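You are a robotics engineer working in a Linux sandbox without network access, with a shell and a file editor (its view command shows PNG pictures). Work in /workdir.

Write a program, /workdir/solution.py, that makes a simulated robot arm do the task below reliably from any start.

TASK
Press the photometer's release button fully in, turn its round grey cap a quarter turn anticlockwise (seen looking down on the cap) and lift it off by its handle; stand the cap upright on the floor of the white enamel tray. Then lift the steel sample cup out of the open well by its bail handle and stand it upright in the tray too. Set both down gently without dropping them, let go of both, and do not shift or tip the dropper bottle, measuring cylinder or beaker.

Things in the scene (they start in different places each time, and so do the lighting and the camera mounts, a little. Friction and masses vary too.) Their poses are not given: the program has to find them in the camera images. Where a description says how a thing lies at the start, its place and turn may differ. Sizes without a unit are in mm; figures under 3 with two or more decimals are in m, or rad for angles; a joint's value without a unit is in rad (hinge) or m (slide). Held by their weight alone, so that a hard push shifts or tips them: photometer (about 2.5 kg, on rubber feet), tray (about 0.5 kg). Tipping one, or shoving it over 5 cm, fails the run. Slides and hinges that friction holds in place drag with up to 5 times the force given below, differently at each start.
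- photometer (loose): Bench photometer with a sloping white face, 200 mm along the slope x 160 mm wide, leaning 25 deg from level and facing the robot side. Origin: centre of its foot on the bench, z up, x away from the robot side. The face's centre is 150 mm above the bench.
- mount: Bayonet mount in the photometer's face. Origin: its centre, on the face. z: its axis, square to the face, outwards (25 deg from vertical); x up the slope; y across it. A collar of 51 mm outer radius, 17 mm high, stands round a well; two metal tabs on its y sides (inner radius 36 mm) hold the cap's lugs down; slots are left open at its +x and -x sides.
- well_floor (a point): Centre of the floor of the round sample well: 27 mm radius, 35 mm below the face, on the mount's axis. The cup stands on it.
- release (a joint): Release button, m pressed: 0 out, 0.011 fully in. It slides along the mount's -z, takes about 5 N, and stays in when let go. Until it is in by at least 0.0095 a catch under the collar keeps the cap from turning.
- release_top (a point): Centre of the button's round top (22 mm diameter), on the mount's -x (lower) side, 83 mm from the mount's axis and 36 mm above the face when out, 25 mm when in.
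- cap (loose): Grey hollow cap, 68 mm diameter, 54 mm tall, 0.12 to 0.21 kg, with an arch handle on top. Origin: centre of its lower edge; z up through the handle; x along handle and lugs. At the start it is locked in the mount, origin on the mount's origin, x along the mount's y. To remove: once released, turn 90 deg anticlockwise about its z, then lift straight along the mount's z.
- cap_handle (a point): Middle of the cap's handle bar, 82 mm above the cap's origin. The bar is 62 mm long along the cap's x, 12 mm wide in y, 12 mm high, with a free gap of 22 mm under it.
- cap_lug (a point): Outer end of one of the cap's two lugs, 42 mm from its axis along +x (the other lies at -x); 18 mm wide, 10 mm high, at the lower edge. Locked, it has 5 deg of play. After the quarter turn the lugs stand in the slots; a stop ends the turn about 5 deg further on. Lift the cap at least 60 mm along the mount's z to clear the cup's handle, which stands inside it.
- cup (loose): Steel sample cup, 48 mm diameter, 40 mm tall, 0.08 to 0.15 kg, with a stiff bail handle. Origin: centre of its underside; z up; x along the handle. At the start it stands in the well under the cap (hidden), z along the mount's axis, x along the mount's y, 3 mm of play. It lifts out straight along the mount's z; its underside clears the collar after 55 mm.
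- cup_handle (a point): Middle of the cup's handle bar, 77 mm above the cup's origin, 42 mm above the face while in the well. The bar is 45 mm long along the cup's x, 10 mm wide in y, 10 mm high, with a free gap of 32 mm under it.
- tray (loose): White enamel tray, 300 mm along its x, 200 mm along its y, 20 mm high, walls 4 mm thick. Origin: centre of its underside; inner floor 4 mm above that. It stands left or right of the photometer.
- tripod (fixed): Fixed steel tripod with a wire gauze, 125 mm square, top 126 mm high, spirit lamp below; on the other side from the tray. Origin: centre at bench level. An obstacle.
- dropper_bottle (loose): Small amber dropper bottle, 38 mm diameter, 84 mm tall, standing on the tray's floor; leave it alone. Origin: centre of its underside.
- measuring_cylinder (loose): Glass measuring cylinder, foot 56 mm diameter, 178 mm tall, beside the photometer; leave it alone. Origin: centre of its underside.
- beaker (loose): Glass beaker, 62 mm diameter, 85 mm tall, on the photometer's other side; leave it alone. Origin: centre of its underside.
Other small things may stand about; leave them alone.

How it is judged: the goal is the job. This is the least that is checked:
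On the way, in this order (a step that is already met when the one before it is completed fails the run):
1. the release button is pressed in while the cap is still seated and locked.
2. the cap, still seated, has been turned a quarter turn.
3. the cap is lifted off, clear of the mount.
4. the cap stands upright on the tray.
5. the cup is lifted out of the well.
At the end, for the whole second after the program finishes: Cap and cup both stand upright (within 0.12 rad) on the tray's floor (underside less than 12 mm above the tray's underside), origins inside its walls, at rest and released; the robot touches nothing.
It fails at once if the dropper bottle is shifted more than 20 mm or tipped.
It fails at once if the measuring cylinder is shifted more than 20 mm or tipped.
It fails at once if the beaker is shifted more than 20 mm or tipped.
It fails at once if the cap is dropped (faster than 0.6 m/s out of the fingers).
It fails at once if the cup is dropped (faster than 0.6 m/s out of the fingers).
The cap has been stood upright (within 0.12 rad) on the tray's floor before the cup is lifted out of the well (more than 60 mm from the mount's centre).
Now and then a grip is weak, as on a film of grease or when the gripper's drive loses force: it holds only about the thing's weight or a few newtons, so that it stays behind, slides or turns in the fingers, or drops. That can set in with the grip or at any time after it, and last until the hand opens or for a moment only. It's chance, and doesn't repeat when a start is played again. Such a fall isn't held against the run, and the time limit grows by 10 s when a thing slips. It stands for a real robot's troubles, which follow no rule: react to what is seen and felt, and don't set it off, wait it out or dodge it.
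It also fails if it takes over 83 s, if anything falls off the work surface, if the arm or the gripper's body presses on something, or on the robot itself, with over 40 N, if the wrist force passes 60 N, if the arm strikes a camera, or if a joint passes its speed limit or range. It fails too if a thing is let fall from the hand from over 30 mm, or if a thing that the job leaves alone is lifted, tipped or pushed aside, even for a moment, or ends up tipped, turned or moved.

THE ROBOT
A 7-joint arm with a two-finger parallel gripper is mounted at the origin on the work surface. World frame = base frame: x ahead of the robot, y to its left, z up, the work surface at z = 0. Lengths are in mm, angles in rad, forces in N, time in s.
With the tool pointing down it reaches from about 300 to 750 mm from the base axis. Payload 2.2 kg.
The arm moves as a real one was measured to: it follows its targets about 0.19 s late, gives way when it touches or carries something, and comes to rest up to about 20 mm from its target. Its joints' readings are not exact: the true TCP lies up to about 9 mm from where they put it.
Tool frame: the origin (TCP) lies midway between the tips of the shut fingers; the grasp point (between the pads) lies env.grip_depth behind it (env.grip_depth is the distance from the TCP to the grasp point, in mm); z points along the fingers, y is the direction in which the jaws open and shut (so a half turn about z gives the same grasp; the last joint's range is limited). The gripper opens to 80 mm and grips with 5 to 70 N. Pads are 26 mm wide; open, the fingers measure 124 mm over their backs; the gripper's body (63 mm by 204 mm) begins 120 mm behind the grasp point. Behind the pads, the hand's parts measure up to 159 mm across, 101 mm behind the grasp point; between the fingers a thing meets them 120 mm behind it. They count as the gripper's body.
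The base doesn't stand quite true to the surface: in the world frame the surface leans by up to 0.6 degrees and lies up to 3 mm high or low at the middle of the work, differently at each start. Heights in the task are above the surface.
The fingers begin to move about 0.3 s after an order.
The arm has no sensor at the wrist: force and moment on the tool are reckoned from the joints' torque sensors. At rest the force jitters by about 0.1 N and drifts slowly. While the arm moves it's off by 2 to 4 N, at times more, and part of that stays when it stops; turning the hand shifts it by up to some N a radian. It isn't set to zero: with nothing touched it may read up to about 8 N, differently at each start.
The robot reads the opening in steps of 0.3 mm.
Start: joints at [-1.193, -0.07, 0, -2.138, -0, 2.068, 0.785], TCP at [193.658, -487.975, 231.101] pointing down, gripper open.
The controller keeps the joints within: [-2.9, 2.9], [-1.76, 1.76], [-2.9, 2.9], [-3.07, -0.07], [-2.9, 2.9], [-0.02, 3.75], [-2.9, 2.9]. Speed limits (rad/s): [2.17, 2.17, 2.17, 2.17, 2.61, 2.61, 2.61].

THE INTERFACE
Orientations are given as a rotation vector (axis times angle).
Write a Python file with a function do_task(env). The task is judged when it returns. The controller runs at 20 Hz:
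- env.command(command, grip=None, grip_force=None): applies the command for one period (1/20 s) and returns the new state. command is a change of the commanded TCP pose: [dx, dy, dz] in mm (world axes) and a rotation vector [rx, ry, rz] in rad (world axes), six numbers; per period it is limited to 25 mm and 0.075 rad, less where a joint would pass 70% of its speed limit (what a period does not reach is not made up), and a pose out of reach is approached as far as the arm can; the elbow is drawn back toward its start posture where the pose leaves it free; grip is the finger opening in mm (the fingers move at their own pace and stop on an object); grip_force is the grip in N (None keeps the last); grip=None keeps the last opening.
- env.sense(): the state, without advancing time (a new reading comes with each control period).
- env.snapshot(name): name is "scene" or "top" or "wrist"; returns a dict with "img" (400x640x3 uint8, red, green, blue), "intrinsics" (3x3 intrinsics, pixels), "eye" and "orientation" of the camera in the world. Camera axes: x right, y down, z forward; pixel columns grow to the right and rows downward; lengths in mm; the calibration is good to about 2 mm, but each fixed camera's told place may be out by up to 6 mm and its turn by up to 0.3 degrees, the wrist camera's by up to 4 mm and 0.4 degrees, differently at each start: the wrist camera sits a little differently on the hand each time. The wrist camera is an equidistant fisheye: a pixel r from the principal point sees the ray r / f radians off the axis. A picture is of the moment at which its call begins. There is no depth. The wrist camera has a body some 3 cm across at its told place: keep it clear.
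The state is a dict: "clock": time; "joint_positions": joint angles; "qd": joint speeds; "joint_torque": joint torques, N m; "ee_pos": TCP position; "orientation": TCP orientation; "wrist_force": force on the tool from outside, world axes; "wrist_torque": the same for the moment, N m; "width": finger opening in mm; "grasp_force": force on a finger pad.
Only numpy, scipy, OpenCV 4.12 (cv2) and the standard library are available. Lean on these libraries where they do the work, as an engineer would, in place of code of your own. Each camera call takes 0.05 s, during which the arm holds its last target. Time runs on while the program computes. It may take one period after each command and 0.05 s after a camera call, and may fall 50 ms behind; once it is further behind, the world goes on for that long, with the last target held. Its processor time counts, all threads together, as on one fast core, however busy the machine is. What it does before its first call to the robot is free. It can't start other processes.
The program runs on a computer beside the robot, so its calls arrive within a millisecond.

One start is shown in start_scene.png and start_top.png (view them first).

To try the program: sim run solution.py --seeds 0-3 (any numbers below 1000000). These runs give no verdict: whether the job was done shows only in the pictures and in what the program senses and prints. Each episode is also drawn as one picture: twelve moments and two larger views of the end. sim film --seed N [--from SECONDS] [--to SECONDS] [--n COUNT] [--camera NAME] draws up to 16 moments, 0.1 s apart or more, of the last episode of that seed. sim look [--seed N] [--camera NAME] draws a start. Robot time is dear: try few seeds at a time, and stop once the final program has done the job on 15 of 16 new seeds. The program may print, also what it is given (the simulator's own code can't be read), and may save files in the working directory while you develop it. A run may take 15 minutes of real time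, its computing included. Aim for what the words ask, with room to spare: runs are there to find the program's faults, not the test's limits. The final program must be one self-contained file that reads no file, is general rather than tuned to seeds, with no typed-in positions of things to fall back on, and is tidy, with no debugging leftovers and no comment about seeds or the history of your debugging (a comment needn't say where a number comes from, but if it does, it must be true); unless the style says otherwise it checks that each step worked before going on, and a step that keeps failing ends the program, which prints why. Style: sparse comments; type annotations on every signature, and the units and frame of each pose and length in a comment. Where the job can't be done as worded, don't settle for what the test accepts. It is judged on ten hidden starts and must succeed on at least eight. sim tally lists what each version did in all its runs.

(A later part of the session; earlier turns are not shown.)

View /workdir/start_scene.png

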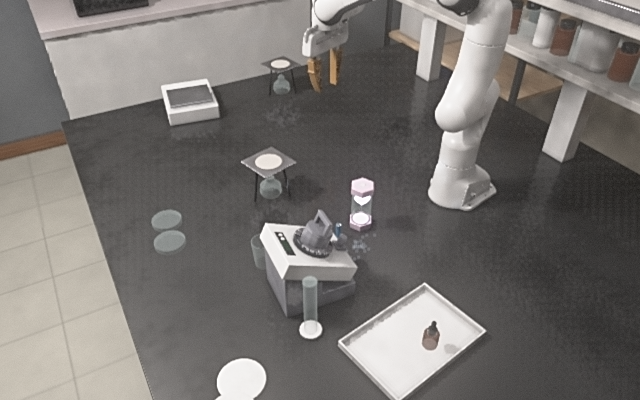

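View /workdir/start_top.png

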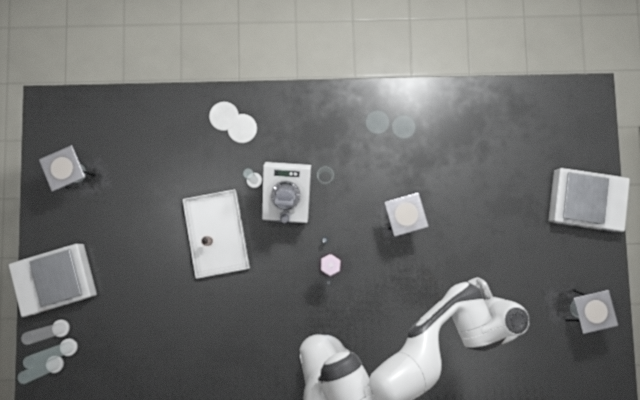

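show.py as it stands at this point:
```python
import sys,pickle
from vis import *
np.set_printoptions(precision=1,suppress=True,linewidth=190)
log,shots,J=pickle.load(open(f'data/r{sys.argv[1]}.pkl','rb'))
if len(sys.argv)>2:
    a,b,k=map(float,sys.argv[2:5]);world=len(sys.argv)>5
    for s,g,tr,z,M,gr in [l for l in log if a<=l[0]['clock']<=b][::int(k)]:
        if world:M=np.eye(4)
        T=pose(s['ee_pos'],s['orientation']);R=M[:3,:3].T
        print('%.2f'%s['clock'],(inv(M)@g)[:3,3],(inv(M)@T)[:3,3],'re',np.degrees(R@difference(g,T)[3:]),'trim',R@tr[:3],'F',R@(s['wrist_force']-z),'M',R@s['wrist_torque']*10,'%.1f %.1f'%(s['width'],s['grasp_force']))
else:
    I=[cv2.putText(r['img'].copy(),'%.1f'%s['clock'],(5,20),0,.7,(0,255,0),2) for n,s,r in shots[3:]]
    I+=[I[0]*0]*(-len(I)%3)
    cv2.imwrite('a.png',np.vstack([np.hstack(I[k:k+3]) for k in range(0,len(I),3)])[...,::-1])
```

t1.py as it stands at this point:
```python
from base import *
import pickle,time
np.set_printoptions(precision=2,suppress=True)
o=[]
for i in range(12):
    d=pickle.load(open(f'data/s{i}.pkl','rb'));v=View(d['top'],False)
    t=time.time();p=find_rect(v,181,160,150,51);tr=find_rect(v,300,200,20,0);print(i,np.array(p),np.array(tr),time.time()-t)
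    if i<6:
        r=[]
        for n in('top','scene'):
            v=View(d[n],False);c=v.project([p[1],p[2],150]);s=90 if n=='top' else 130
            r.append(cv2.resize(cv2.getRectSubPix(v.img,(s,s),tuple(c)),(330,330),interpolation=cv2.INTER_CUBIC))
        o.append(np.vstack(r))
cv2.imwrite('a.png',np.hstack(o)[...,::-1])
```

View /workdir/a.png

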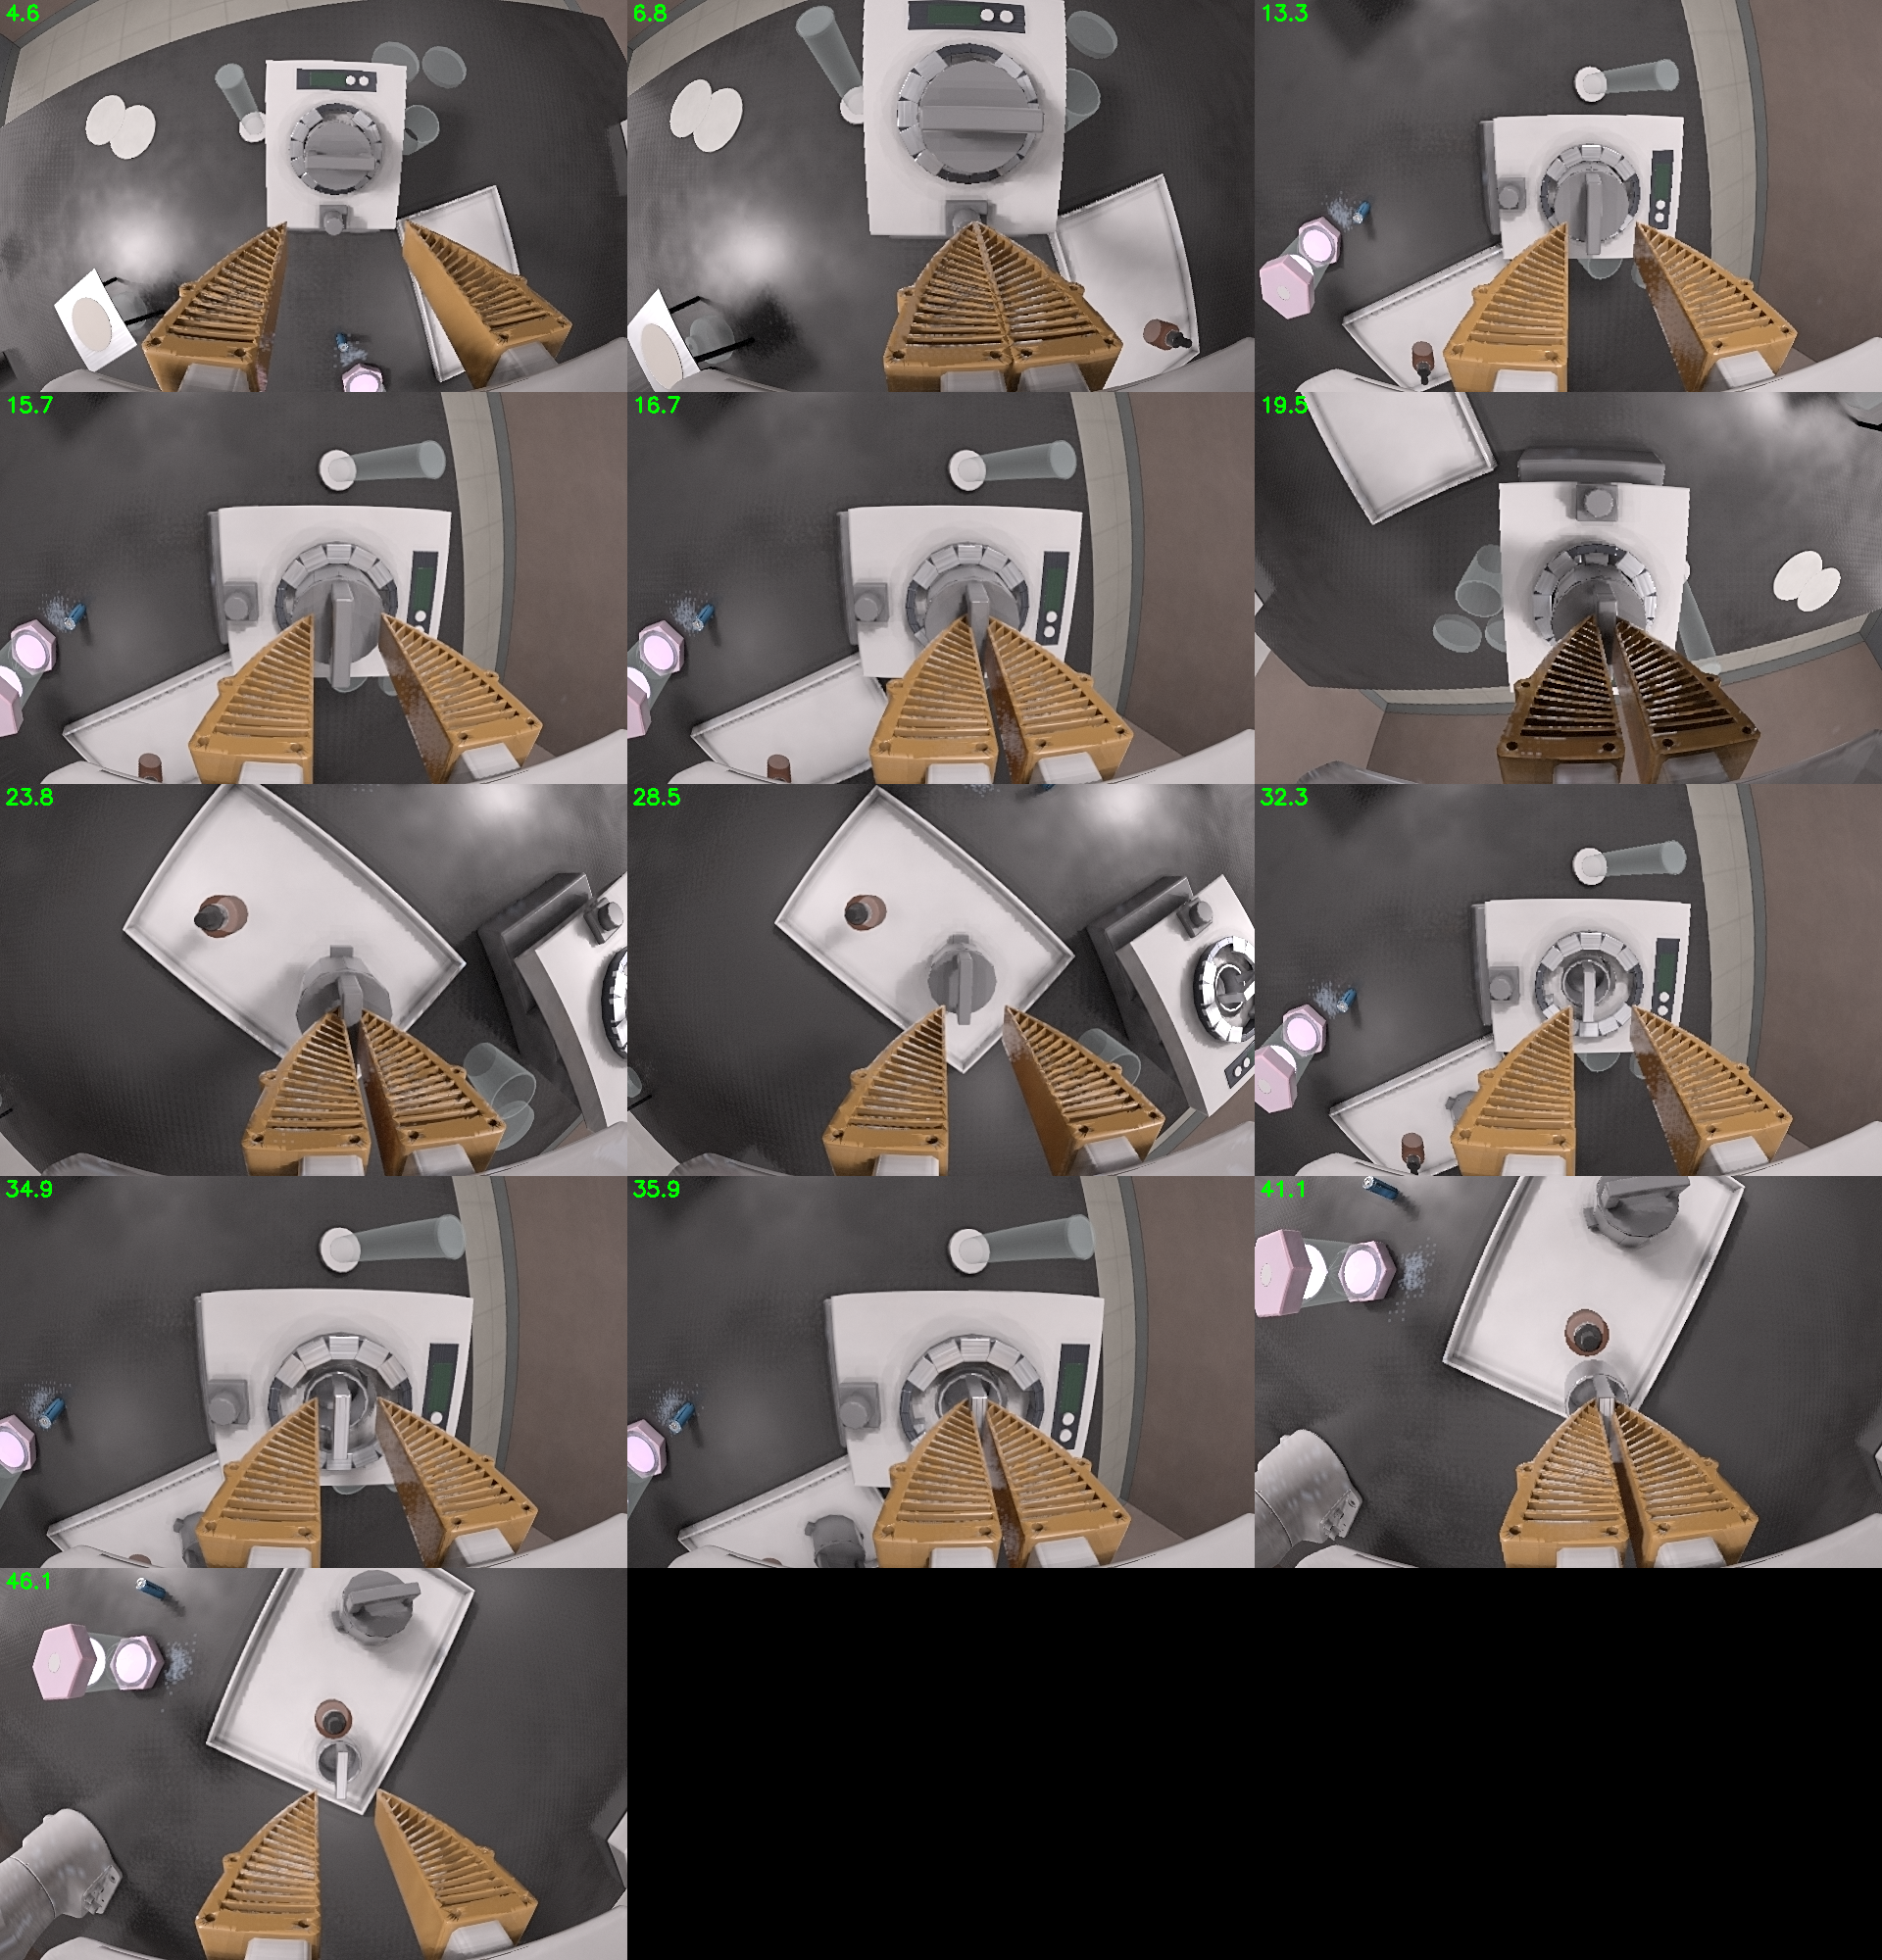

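```bash
cd /workdir; python3 show.py 38203 36.5 38 1; python3 show.py 38203 7.4 10 3 | cut -c1-150; python3 show.py 38203 14.6 20.5 3;python3 show.py 38203 25.2 26.6 2 w;  sim film --seed 3 --from 36 --to 38 --n 8 --camera wrist
cat > t5.py <<'E'
exec(open('vis.py').read()+open('rest.py').read())
import pickle
o=[]
for i in range(12):
    d=pickle.load(open(f'data/s{i}.pkl','rb'));top,scene=View(d['top']),View(d['scene'])
    rough = find_rectangle(top, TRAY_SIZE, TRAY_RIM, 0, np.radians(np.arange(-90, 90, 3)))@pose((0,0,-20))
    tray,s=fit_edges(top, top.grey, TRAY_EDGES, rough, [15, 15, 0.1, 0.001, 0.001, 0.1], (3, 2))
    b=find_bottle((top,scene),tray);print(i,s,b,find_bottle((top,),tray),find_bottle((scene,),tray))
    r=[]
    for v in(top,scene):
        im=sample(v.rgb,v.project(apply(tray,plane(np.arange(-170,170.),np.arange(-120,120.),30)))).astype(np.uint8)
        r.append(cv2.circle(im,(int(b[1]+120),int(b[0]+170)),19,(0,255,0)))
    o.append(np.hstack(r))
cv2.imwrite('a.png',np.vstack([np.hstack(o[k:k+4]) for k in(0,4,8)])[...,::-1])
E
python3 t5.py
```

View /workdir/a.png

```text
36.54 [-1.  -0.  29.4] [-1.5  0.4 21.7] re [-0.  -0.1 -0.1] trim [ 0.1 -1.   8.2] F [-0.7 -0.5  0.8] M [0.1 8.9 0.3] 9.1 4.5
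36.59 [-1.  -0.  31.9] [-1.5  0.4 21.7] re [-0.  -0.1 -0.1] trim [ 0.2 -1.   8.4] F [-0.7 -0.4  0.5] M [-0.1  9.   0.4] 9.1 4.5
36.64 [-1.  -0.  34.7] [-1.3  0.4 21.9] re [-0.  -0.1 -0.1] trim [ 0.2 -1.1  8.8] F [-1.1 -0.8  1. ] M [-0.6  9.2  0.1] 9.1 4.5
36.69 [-1.  -0.  37.9] [-0.8  0.4 22.4] re [-0.   0.  -0.1] trim [ 0.3 -1.1  9.2] F [-0.6  0.3 -0. ] M [0.3 8.9 0.3] 9.1 4.5
36.74 [-1.  -0.  41.2] [ 0.2  0.4 23.5] re [-0.   0.2 -0.1] trim [ 0.2 -1.2  9.7] F [-1.7 -1.4 -0.9] M [-0.3  9.8  0.1] 9.1 4.5
36.79 [-1.   0.  44.8] [ 1.6  0.4 25.2] re [-0.   0.4 -0.1] trim [ 0.1 -1.2 10.4] F [-1.5 -1.5 -0.1] M [-0.9  9.8  0.1] 4.9 50.1
7.44 [-83.   -0.   35.8] [-84.   -0.2  42.4] re [ 0.   0.3 -0.2] trim [1.3 0.6 0.2] F [-3.2 -0.8 -1. ] M [-0.1 10.8 -0.2] 0.3 0.0
7.59 [-83.  -0.  34.] [-85.2  -0.4  39.2] re [ 0.1  0.2 -0.3] trim [ 1.8  0.7 -1.1] F [ 0.4 -1.9 -0.7] M [-0.7  8.2 -0.2] 0.3 0.0
7.74 [-83.   -0.   32.2] [-86.4  -0.4  35.9] re [ 0.1  0.1 -0.2] trim [ 2.8  0.9 -1.8] F [-1.4 -1.  -1.4] M [-0.3  9.7  0. ] 0.3 0.0
7.89 [-83.   -0.   30.4] [-87.4  -0.3  33.1] re [ 0.1 -0.  -0.2] trim [ 4.1  1.  -2. ] F [-1.1 -1.1 -1.4] M [-0.3  9.4 -0.2] 0.3 0.0
8.04 [-83.   -0.   28.6] [-87.6  -0.1  31. ] re [ 0.1 -0.  -0.1] trim [ 5.7  1.1 -1.9] F [-0.4 -0.4 -0.1] M [0.1 8.6 0.1] 0.3 0.0
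8.19 [-83.   -0.   26.8] [-87.   -0.1  30. ] re [ 0.1 -0.1 -0. ] trim [ 7.3  1.2 -1.9] F [-4.3 -1.8  3.5] M [ 0.4 17.8 -0.4] 0.3 2.7
8.34 [-83.  -0.  25.] [-87.   -0.1  30. ] re [ 0.  -0.1  0. ] trim [ 8.7  1.2 -2.3] F [-4.3 -1.7  3.8] M [-0.3 18.2 -0.3] 0.3 2.6
8.49 [-83.   -0.   23.2] [-86.8  -0.1  29.7] re [-0.  -0.1  0. ] trim [10.2  1.2 -3.3] F [-6.5 -1.3  6.6] M [ 0.1 23.1 -0.4] 0.3 4.2
8.64 [-83.   -0.   21.4] [-86.8  -0.1  29.4] re [-0.1 -0.1  0. ] trim [11.5  1.3 -4.8] F [-7.2 -0.3  9. ] M [ 0.7 26.8  0.1] 0.3 5.7
8.79 [-83.   -0.   19.6] [-86.7  -0.1  28.6] re [-0.1 -0.1  0. ] trim [12.9  1.3 -6.9] F [-7.5  0.5 10.8] M [ 1.1 28.   0.5] 0.3 6.0
8.94 [-83.   -0.   17.8] [-86.6  -0.1  25.9] re [-0.1 -0.1  0. ] trim [14.2  1.4 -9.1] F [-6.6  0.4 10.7] M [ 1.  28.2  0.6] 0.3 6.0
9.09 [-83.  -0.  16.] [-86.5  -0.   22.1] re [-0.1 -0.2  0. ] trim [ 15.5   1.4 -10.8] F [-8.3 -0.1 11.1] M [ 0.8 29.5  0.3] 0.3 6.1
9.24 [-83.   -0.   14.2] [-86.2  -0.   18.4] re [-0.1 -0.3  0. ] trim [ 16.7   1.4 -11.7] F [-11.4  -0.5  24.4] M [ 1.2 40.3  0.2] 0.3 12.3
9.39 [-83.   -0.   12.4] [-86.1  -0.   18.4] re [-0.1 -0.3  0. ] trim [ 17.8   1.4 -12.5] F [-13.2  -0.1  24.1] M [ 1.5 44.   0.2] 0.3 12.2
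9.54 [-83.   -0.   10.6] [-86.    0.   18.4] re [-0.1 -0.2  0.1] trim [ 18.9   1.4 -13.9] F [-13.   -0.1  24.5] M [ 1.1 45.   0.4] 0.3 12.2
9.69 [-83.   -0.    8.8] [-85.9   0.   18.2] re [-0.2 -0.2  0.1] trim [ 20.    1.4 -15.9] F [-14.5   0.1  28. ] M [ 1.4 49.9  0.5] 0.3 13.9
9.84 [-83.  -0.   7.] [-85.8  -0.   17.8] re [-0.2 -0.2  0.1] trim [ 21.1   1.4 -18.5] F [-16.3   0.1  32. ] M [ 1.8 56.3  0.6] 0.3 16.2
9.99 [-85.2  -0.   31.3] [-85.3   0.1  18.1] re [-0.   0.1 -0. ] trim [10.9  1.3 -3.6] F [-12.7  -0.5  24.9] M [-0.8 46.9  0.6] 0.3 12.4
14.64 [-1.   0.  63.1] [ 0.8  0.1 63.6] re [-0.  0. -0.] trim [5.9 0.  7.6] F [-2.2 -0.5 -0.3] M [ 0.4  9.1 -0.7] 45.0 0.0
14.79 [-1.   0.  63.1] [ 0.9  0.  63.8] re [-0.  0. -0.] trim [ 5.2 -0.   7.4] F [-2.3 -0.1 -0.4] M [ 0.4  9.1 -0.7] 34.2 0.0
14.94 [-1.   0.  63.1] [ 0.9 -0.  63.9] re [-0.  0.  0.] trim [ 4.6 -0.   7.2] F [-2.4 -0.1  0.6] M [ 0.2 11.3 -0.5] 19.2 0.8
15.09 [-1.   0.  63.1] [ 1.  -0.1 64. ] re [-0.  0. -0.] trim [3.8 0.  6.9] F [-4.2 -0.9  0.4] M [ 0.5 14.3 -0.7] 9.4 50.0
15.24 [-1.   0.  63.1] [ 0.9 -0.1 64. ] re [-0.  0. -0.] trim [3.1 0.1 6.6] F [-2.9 -1.   0.9] M [-0.3 12.1 -0.3] 9.4 50.0
15.44 [-1.   0.  63.1] [ 0.7 -0.1 63.9] re [-0.   0.   0.1] trim [2.5 0.1 6.2] F [-2.2 -1.8 -0. ] M [-0.6 10.3 -0.2] 9.4 50.0
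15.59 [-1.   0.  63.1] [ 0.6 -0.1 63.9] re [-0.  -0.   1.7] trim [1.9 0.1 5.9] F [-1.7 -1.4  0.3] M [-0.5  9.6 -0.2] 9.4 50.0
15.74 [-1.   0.  63.1] [ 0.4 -0.  63.9] re [ 0.1 -0.1  4.6] trim [1.3 0.2 5.7] F [ 1.8 -1.3 -0.2] M [-1.   7.   0.9] 9.4 50.0
15.89 [-1.   0.  63.1] [ 0.5  0.2 63.9] re [ 0.3 -0.   7.6] trim [0.8 0.1 5.4] F [-0.8 -2.4  1.6] M [-2.7  9.4 -0.2] 9.4 50.0
16.04 [-1.   0.  63.1] [ 0.4 -0.1 63.8] re [0.2 0.1 9.5] trim [0.3 0.1 5.1] F [-1.7 -2.2  0.4] M [-1.3  9.4 -0.6] 9.4 50.0
16.19 [-1.   0.  63.1] [ 0.3 -0.  63.8] re [ 0.1  0.1 10.7] trim [-0.2  0.2  4.8] F [ 0.3 -1.2  2.9] M [-0.5  8.8  0.3] 9.4 50.0
16.34 [-1.   0.  63.1] [ 0.4  0.4 63.7] re [ 0.   0.1 11.5] trim [-0.7  0.1  4.6] F [-0.9 -2.1  3. ] M [-0.9 10.  -0.3] 9.4 50.0
16.49 [-1.   0.  63.1] [ 0.5  0.4 63.7] re [-0.   0.2 12.1] trim [-1.2 -0.   4.4] F [-1.6 -0.6  2.9] M [ 0.2 10.8 -0.5] 9.4 50.0
16.64 [-1.   0.  63.1] [ 0.7  0.2 63.7] re [-0.1  0.2 12.5] trim [-1.8 -0.2  4.1] F [-1.7  0.7  6.4] M [-0.  10.8 -0.6] 9.4 50.0
16.79 [-1.   0.  63.1] [ 0.9 -0.1 63.7] re [-0.1  0.3 12.6] trim [-2.5 -0.2  4.2] F [-2.   0.8  4.9] M [ 1.1 11.9 -0.6] 9.4 50.0
16.94 [-1.   0.  63.1] [ 1.  -0.  63.7] re [-0.1  0.3 12.3] trim [-3.4 -0.1  4.6] F [-2.   1.   6.9] M [ 1.2 13.  -0.5] 9.4 50.0
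17.09 [-1.   0.  63.1] [ 1.  -0.  63.7] re [-0.1  0.2 11.7] trim [-4.4  0.   5.4] F [-0.2  0.3  6.3] M [ 0.3 11.  -0.1] 9.4 50.0
17.24 [-1.   0.  63.1] [ 1.  -0.2 63.7] re [-0.   0.2 10.6] trim [-5.1  0.1  5.8] F [-2.3  0.   5.4] M [ 0.3 12.5 -0.5] 9.4 50.0
17.39 [-1.   0.  63.1] [ 0.7 -0.3 63.7] re [-0.   0.2  9.1] trim [-6.   0.3  6.4] F [-2.5  1.4  6.8] M [ 1.4 13.3 -0.2] 9.4 50.0
17.54 [-1.   0.  63.1] [-0.1  0.1 63.7] re [-0.   0.2  7.2] trim [-6.8  0.5  7. ] F [-1.6  0.6  4.3] M [ 1.1 12.8 -0.2] 9.4 50.0
17.69 [-1.   0.  63.1] [-0.5  0.8 63.7] re [-0.1  0.2  4.9] trim [-7.1  0.4  6.9] F [-1.3  1.   5. ] M [ 1.1 10.5 -0. ] 9.4 50.0
17.84 [-1.   0.  63.1] [-0.5  1.2 63.7] re [-0.1  0.2  2.4] trim [-7.3  0.   7. ] F [-0.6  1.6  4.3] M [ 1.7 11.2  0.3] 9.4 50.0
17.99 [-1.   0.  63.1] [-0.5  1.2 63.7] re [-0.1  0.2  1.1] trim [-7.5 -0.3  7. ] F [-0.8  0.9  4.8] M [ 1.  11.  -0.1] 9.4 50.0
18.14 [-1.   0.  63.1] [-0.6  1.2 63.7] re [-0.1  0.2  0.5] trim [-7.7 -0.8  7.1] F [-0.3 -1.2  5.2] M [ 0.  10.6 -0.8] 9.4 50.0
18.34 [-1.   0.  65.6] [-0.6  1.2 63.8] re [-0.1  0.2  0. ] trim [-7.9 -1.3  7.3] F [ 1.4 -1.6  4.4] M [-0.1  9.7 -1. ] 9.4 50.0
18.49 [-1.   0.  72.2] [-0.6  1.3 63.9] re [-0.1  0.2 -0.2] trim [-8.  -1.8  7.5] F [ 0.6 -3.1  0.9] M [-2.8 10.  -0.9] 9.4 50.0
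18.64 [-1.   0.  81.8] [-1.   0.7 64.5] re [-0.1  0.2 -0.2] trim [-8.1 -2.3  8.1] F [ 0.7 -0.3 -3.3] M [0.2 8.6 0.1] 9.4 50.0
18.79 [-1.   0.  93.1] [-1.1  0.5 69.3] re [-0.1  0.1 -0.2] trim [-8.1 -2.5 10.1] F [ 1.   0.4 -3.4] M [0.3 7.5 0.4] 9.4 50.0
18.94 [ -1.    0.  105.1] [-1.   0.5 80.6] re [-0.2  0.  -0.1] trim [-8.3 -2.6 12.6] F [ 0.1 -0.3 -2.9] M [-0.4  9.1  0.1] 9.4 50.0
19.09 [ -1.    0.  116.4] [-2.   0.7 95.6] re [-0.4 -0.2 -0. ] trim [-8.1 -2.8 14.7] F [-1.6  0.6 -2.1] M [ 0.4 11.9  0.5] 9.4 50.0
19.24 [ -1.   0. 126.] [ -2.    1.  110.8] re [-0.5 -0.2 -0. ] trim [-7.8 -3.1 15.5] F [-1.7  0.4  1. ] M [-0.1 10.8  0.5] 9.4 50.0
19.39 [ -1.    0.  132.6] [ -1.8   1.3 123.3] re [-0.5 -0.  -0.1] trim [-7.4 -3.5 15.2] F [-2.1 -1.2 -0.7] M [-1.  11.7 -0. ] 9.4 50.0
19.54 [ -1.    0.  135.1] [ -1.8   1.2 131.6] re [-0.4  0.1 -0.1] trim [-7.1 -4.  14.3] F [-1.3 -0.9 -0.8] M [-0.8 11.3 -0.1] 9.4 50.0
19.69 [  1.4   0.  140.1] [ -1.8   0.8 135. ] re [-0.3  0.2 -0.2] trim [-6.8 -4.4 13.6] F [ 0.3  0.7 -1.1] M [ 0.3 10.4  0.6] 9.4 50.0
19.84 [  7.    4.8 150. ] [ -2.6   0.6 136.2] re [-0.   0.3  0.2] trim [-6.4 -4.6 13.4] F [-0.5  0.2 -1.2] M [-0.2 10.7  0.5] 9.4 50.0
19.99 [ 10.3  29.8 148.4] [ -1.3   3.6 142.3] re [0.5 1.5 2. ] trim [-5.  -4.9 14.1] F [-1.  -1.2 -0.9] M [-1.7 11.   0.2] 9.4 50.0
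20.14 [ 15.8  71.7 145.6] [  1.5  18.8 148.8] re [1.3 3.1 3.7] trim [-2.8 -5.2 14.9] F [-2.5 -0.9 -1.8] M [-1.9 11.8  0.4] 9.4 50.0
20.29 [ 22.9 125.5 142. ] [  5.1  52.1 153.4] re [1.9 4.6 4.6] trim [-0.7 -5.4 14.4] F [-2.7 -1.1 -0.4] M [-2.3 10.8  0.4] 9.4 50.0
20.44 [ 30.8 186.  138. ] [ 11.9 101.3 153.9] re [2.1 5.7 5.5] trim [ 0.6 -5.7 12.3] F [-1.8 -1.5 -2.7] M [-2.2  9.9  0.3] 9.4 50.0
25.24 [553.5 407.   78.1] [552.7 406.5  82.1] re [-0. -0. -0.] trim [-2.   4.9  7.7] F [-1.3  0.2 -0.1] M [0.4 1.  0.6] 9.4 50.0
25.34 [553.5 407.   76.3] [552.9 406.6  80.5] re [-0. -0. -0.] trim [-1.8  5.   7.7] F [-1.2 -1.7  0.9] M [-0.9  0.4 -0.1] 9.4 50.0
25.44 [553.5 407.   74.5] [553.  406.7  78.8] re [-0. -0. -0.] trim [-1.7  5.1  7.6] F [-1.1 -1.5  0.6] M [-0.7  0.5 -0. ] 9.4 50.0
25.54 [553.5 407.   72.7] [553.2 406.8  76.9] re [-0. -0. -0.] trim [-1.6  5.2  7.6] F [-1.6 -0.5 -0.5] M [-0.2  1.2  0.5] 9.4 50.0
25.64 [553.5 407.   70.9] [553.3 407.1  76.2] re [-0.  0. -0.] trim [-1.5  5.2  7.6] F [-1.5 -2.2  3.1] M [-2.2  2.3 -0.3] 9.4 50.0
25.74 [553.5 407.   69.1] [553.4 407.2  76.2] re [-0.   0.1  0. ] trim [-1.4  5.2  7.2] F [-2.1 -2.4  3.4] M [-2.2  2.3 -0.2] 9.4 50.0
25.84 [553.4 407.2  76.2] [553.4 407.2  76.1] re [ 0. -0.  0.] trim [-2.9  2.8  1.8] F [-2.1 -2.7  4.4] M [-3.1  3.5 -0.3] 9.4 50.0
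25.94 [553.4 407.2  76.2] [553.5 407.2  76.1] re [-0.  0. -0.] trim [-2.9  2.8  1.8] F [-2.  -2.1  4.1] M [-1.8  3.  -0.1] 9.4 50.0
26.04 [553.4 407.2  76.2] [553.6 407.2  76.1] re [-0.  0. -0.] trim [-3.   2.8  1.8] F [-2.5 -2.   3.3] M [-1.9  3.5 -0. ] 9.4 50.0
26.14 [553.4 407.2  76.2] [553.7 407.2  76.1] re [-0.1 -0.  -0. ] trim [-3.   2.8  1.8] F [-1.6 -1.   0.8] M [-0.6  1.8  0.2] 11.9 2.2
26.24 [553.4 407.2  76.2] [554.1 407.1  75.4] re [-0.1  0.  -0. ] trim [-3.1  2.8  1.9] F [-2.9 -1.   1.1] M [-0.5  2.1  0.6] 20.2 0.0
26.34 [553.4 407.2  76.2] [554.4 406.8  74.8] re [-0.   0.1 -0. ] trim [-3.3  2.8  2.1] F [-1.9 -0.5  1.2] M [-0.2  1.6  0.6] 30.0 0.0
26.44 [553.4 407.2  76.2] [554.5 406.7  74.5] re [-0.   0.1 -0. ] trim [-3.5  2.9  2.4] F [-1.3 -1.   1.8] M [-0.4  0.7  0.1] 38.4 0.0
26.54 [553.4 407.2  77.9] [554.4 406.8  74.5] re [-0.   0.1 -0. ] trim [-3.8  3.   2.8] F [-0.7 -0.6  1.3] M [-0.4  0.8  0.1] 39.8 0.0
picture: /workdir/pics/part_0_3.png
0 0.74 [-21. -51.] [-15. -51.] [-27. -51.]
1 0.58 [-39.  24.] [-45.  27.] [-33.  21.]
2 0.6 [-63.  -6.] [-63. -21.] [-60.   6.]
3 0.565 [-36. -45.] [-42. -54.] [-33. -42.]
4 0.795 [24. 21.] [21. 24.] [24. 21.]
5 0.71 [-84.   3.] [-87.   6.] [-84.   0.]
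6 0.845 [-6. 18.] [-12.  18.] [-3. 21.]
7 0.735 [ 93. -27.] [ 96. -30.] [ 93. -24.]
8 0.625 [30. 45.] [27. 48.] [33. 45.]
9 0.79 [ 45. -18.] [ 51. -24.] [ 45. -12.]
10 0.755 [ 84. -30.] [ 81. -36.] [ 87. -27.]
11 0.715 [15. 48.] [12. 51.] [18. 51.]
```

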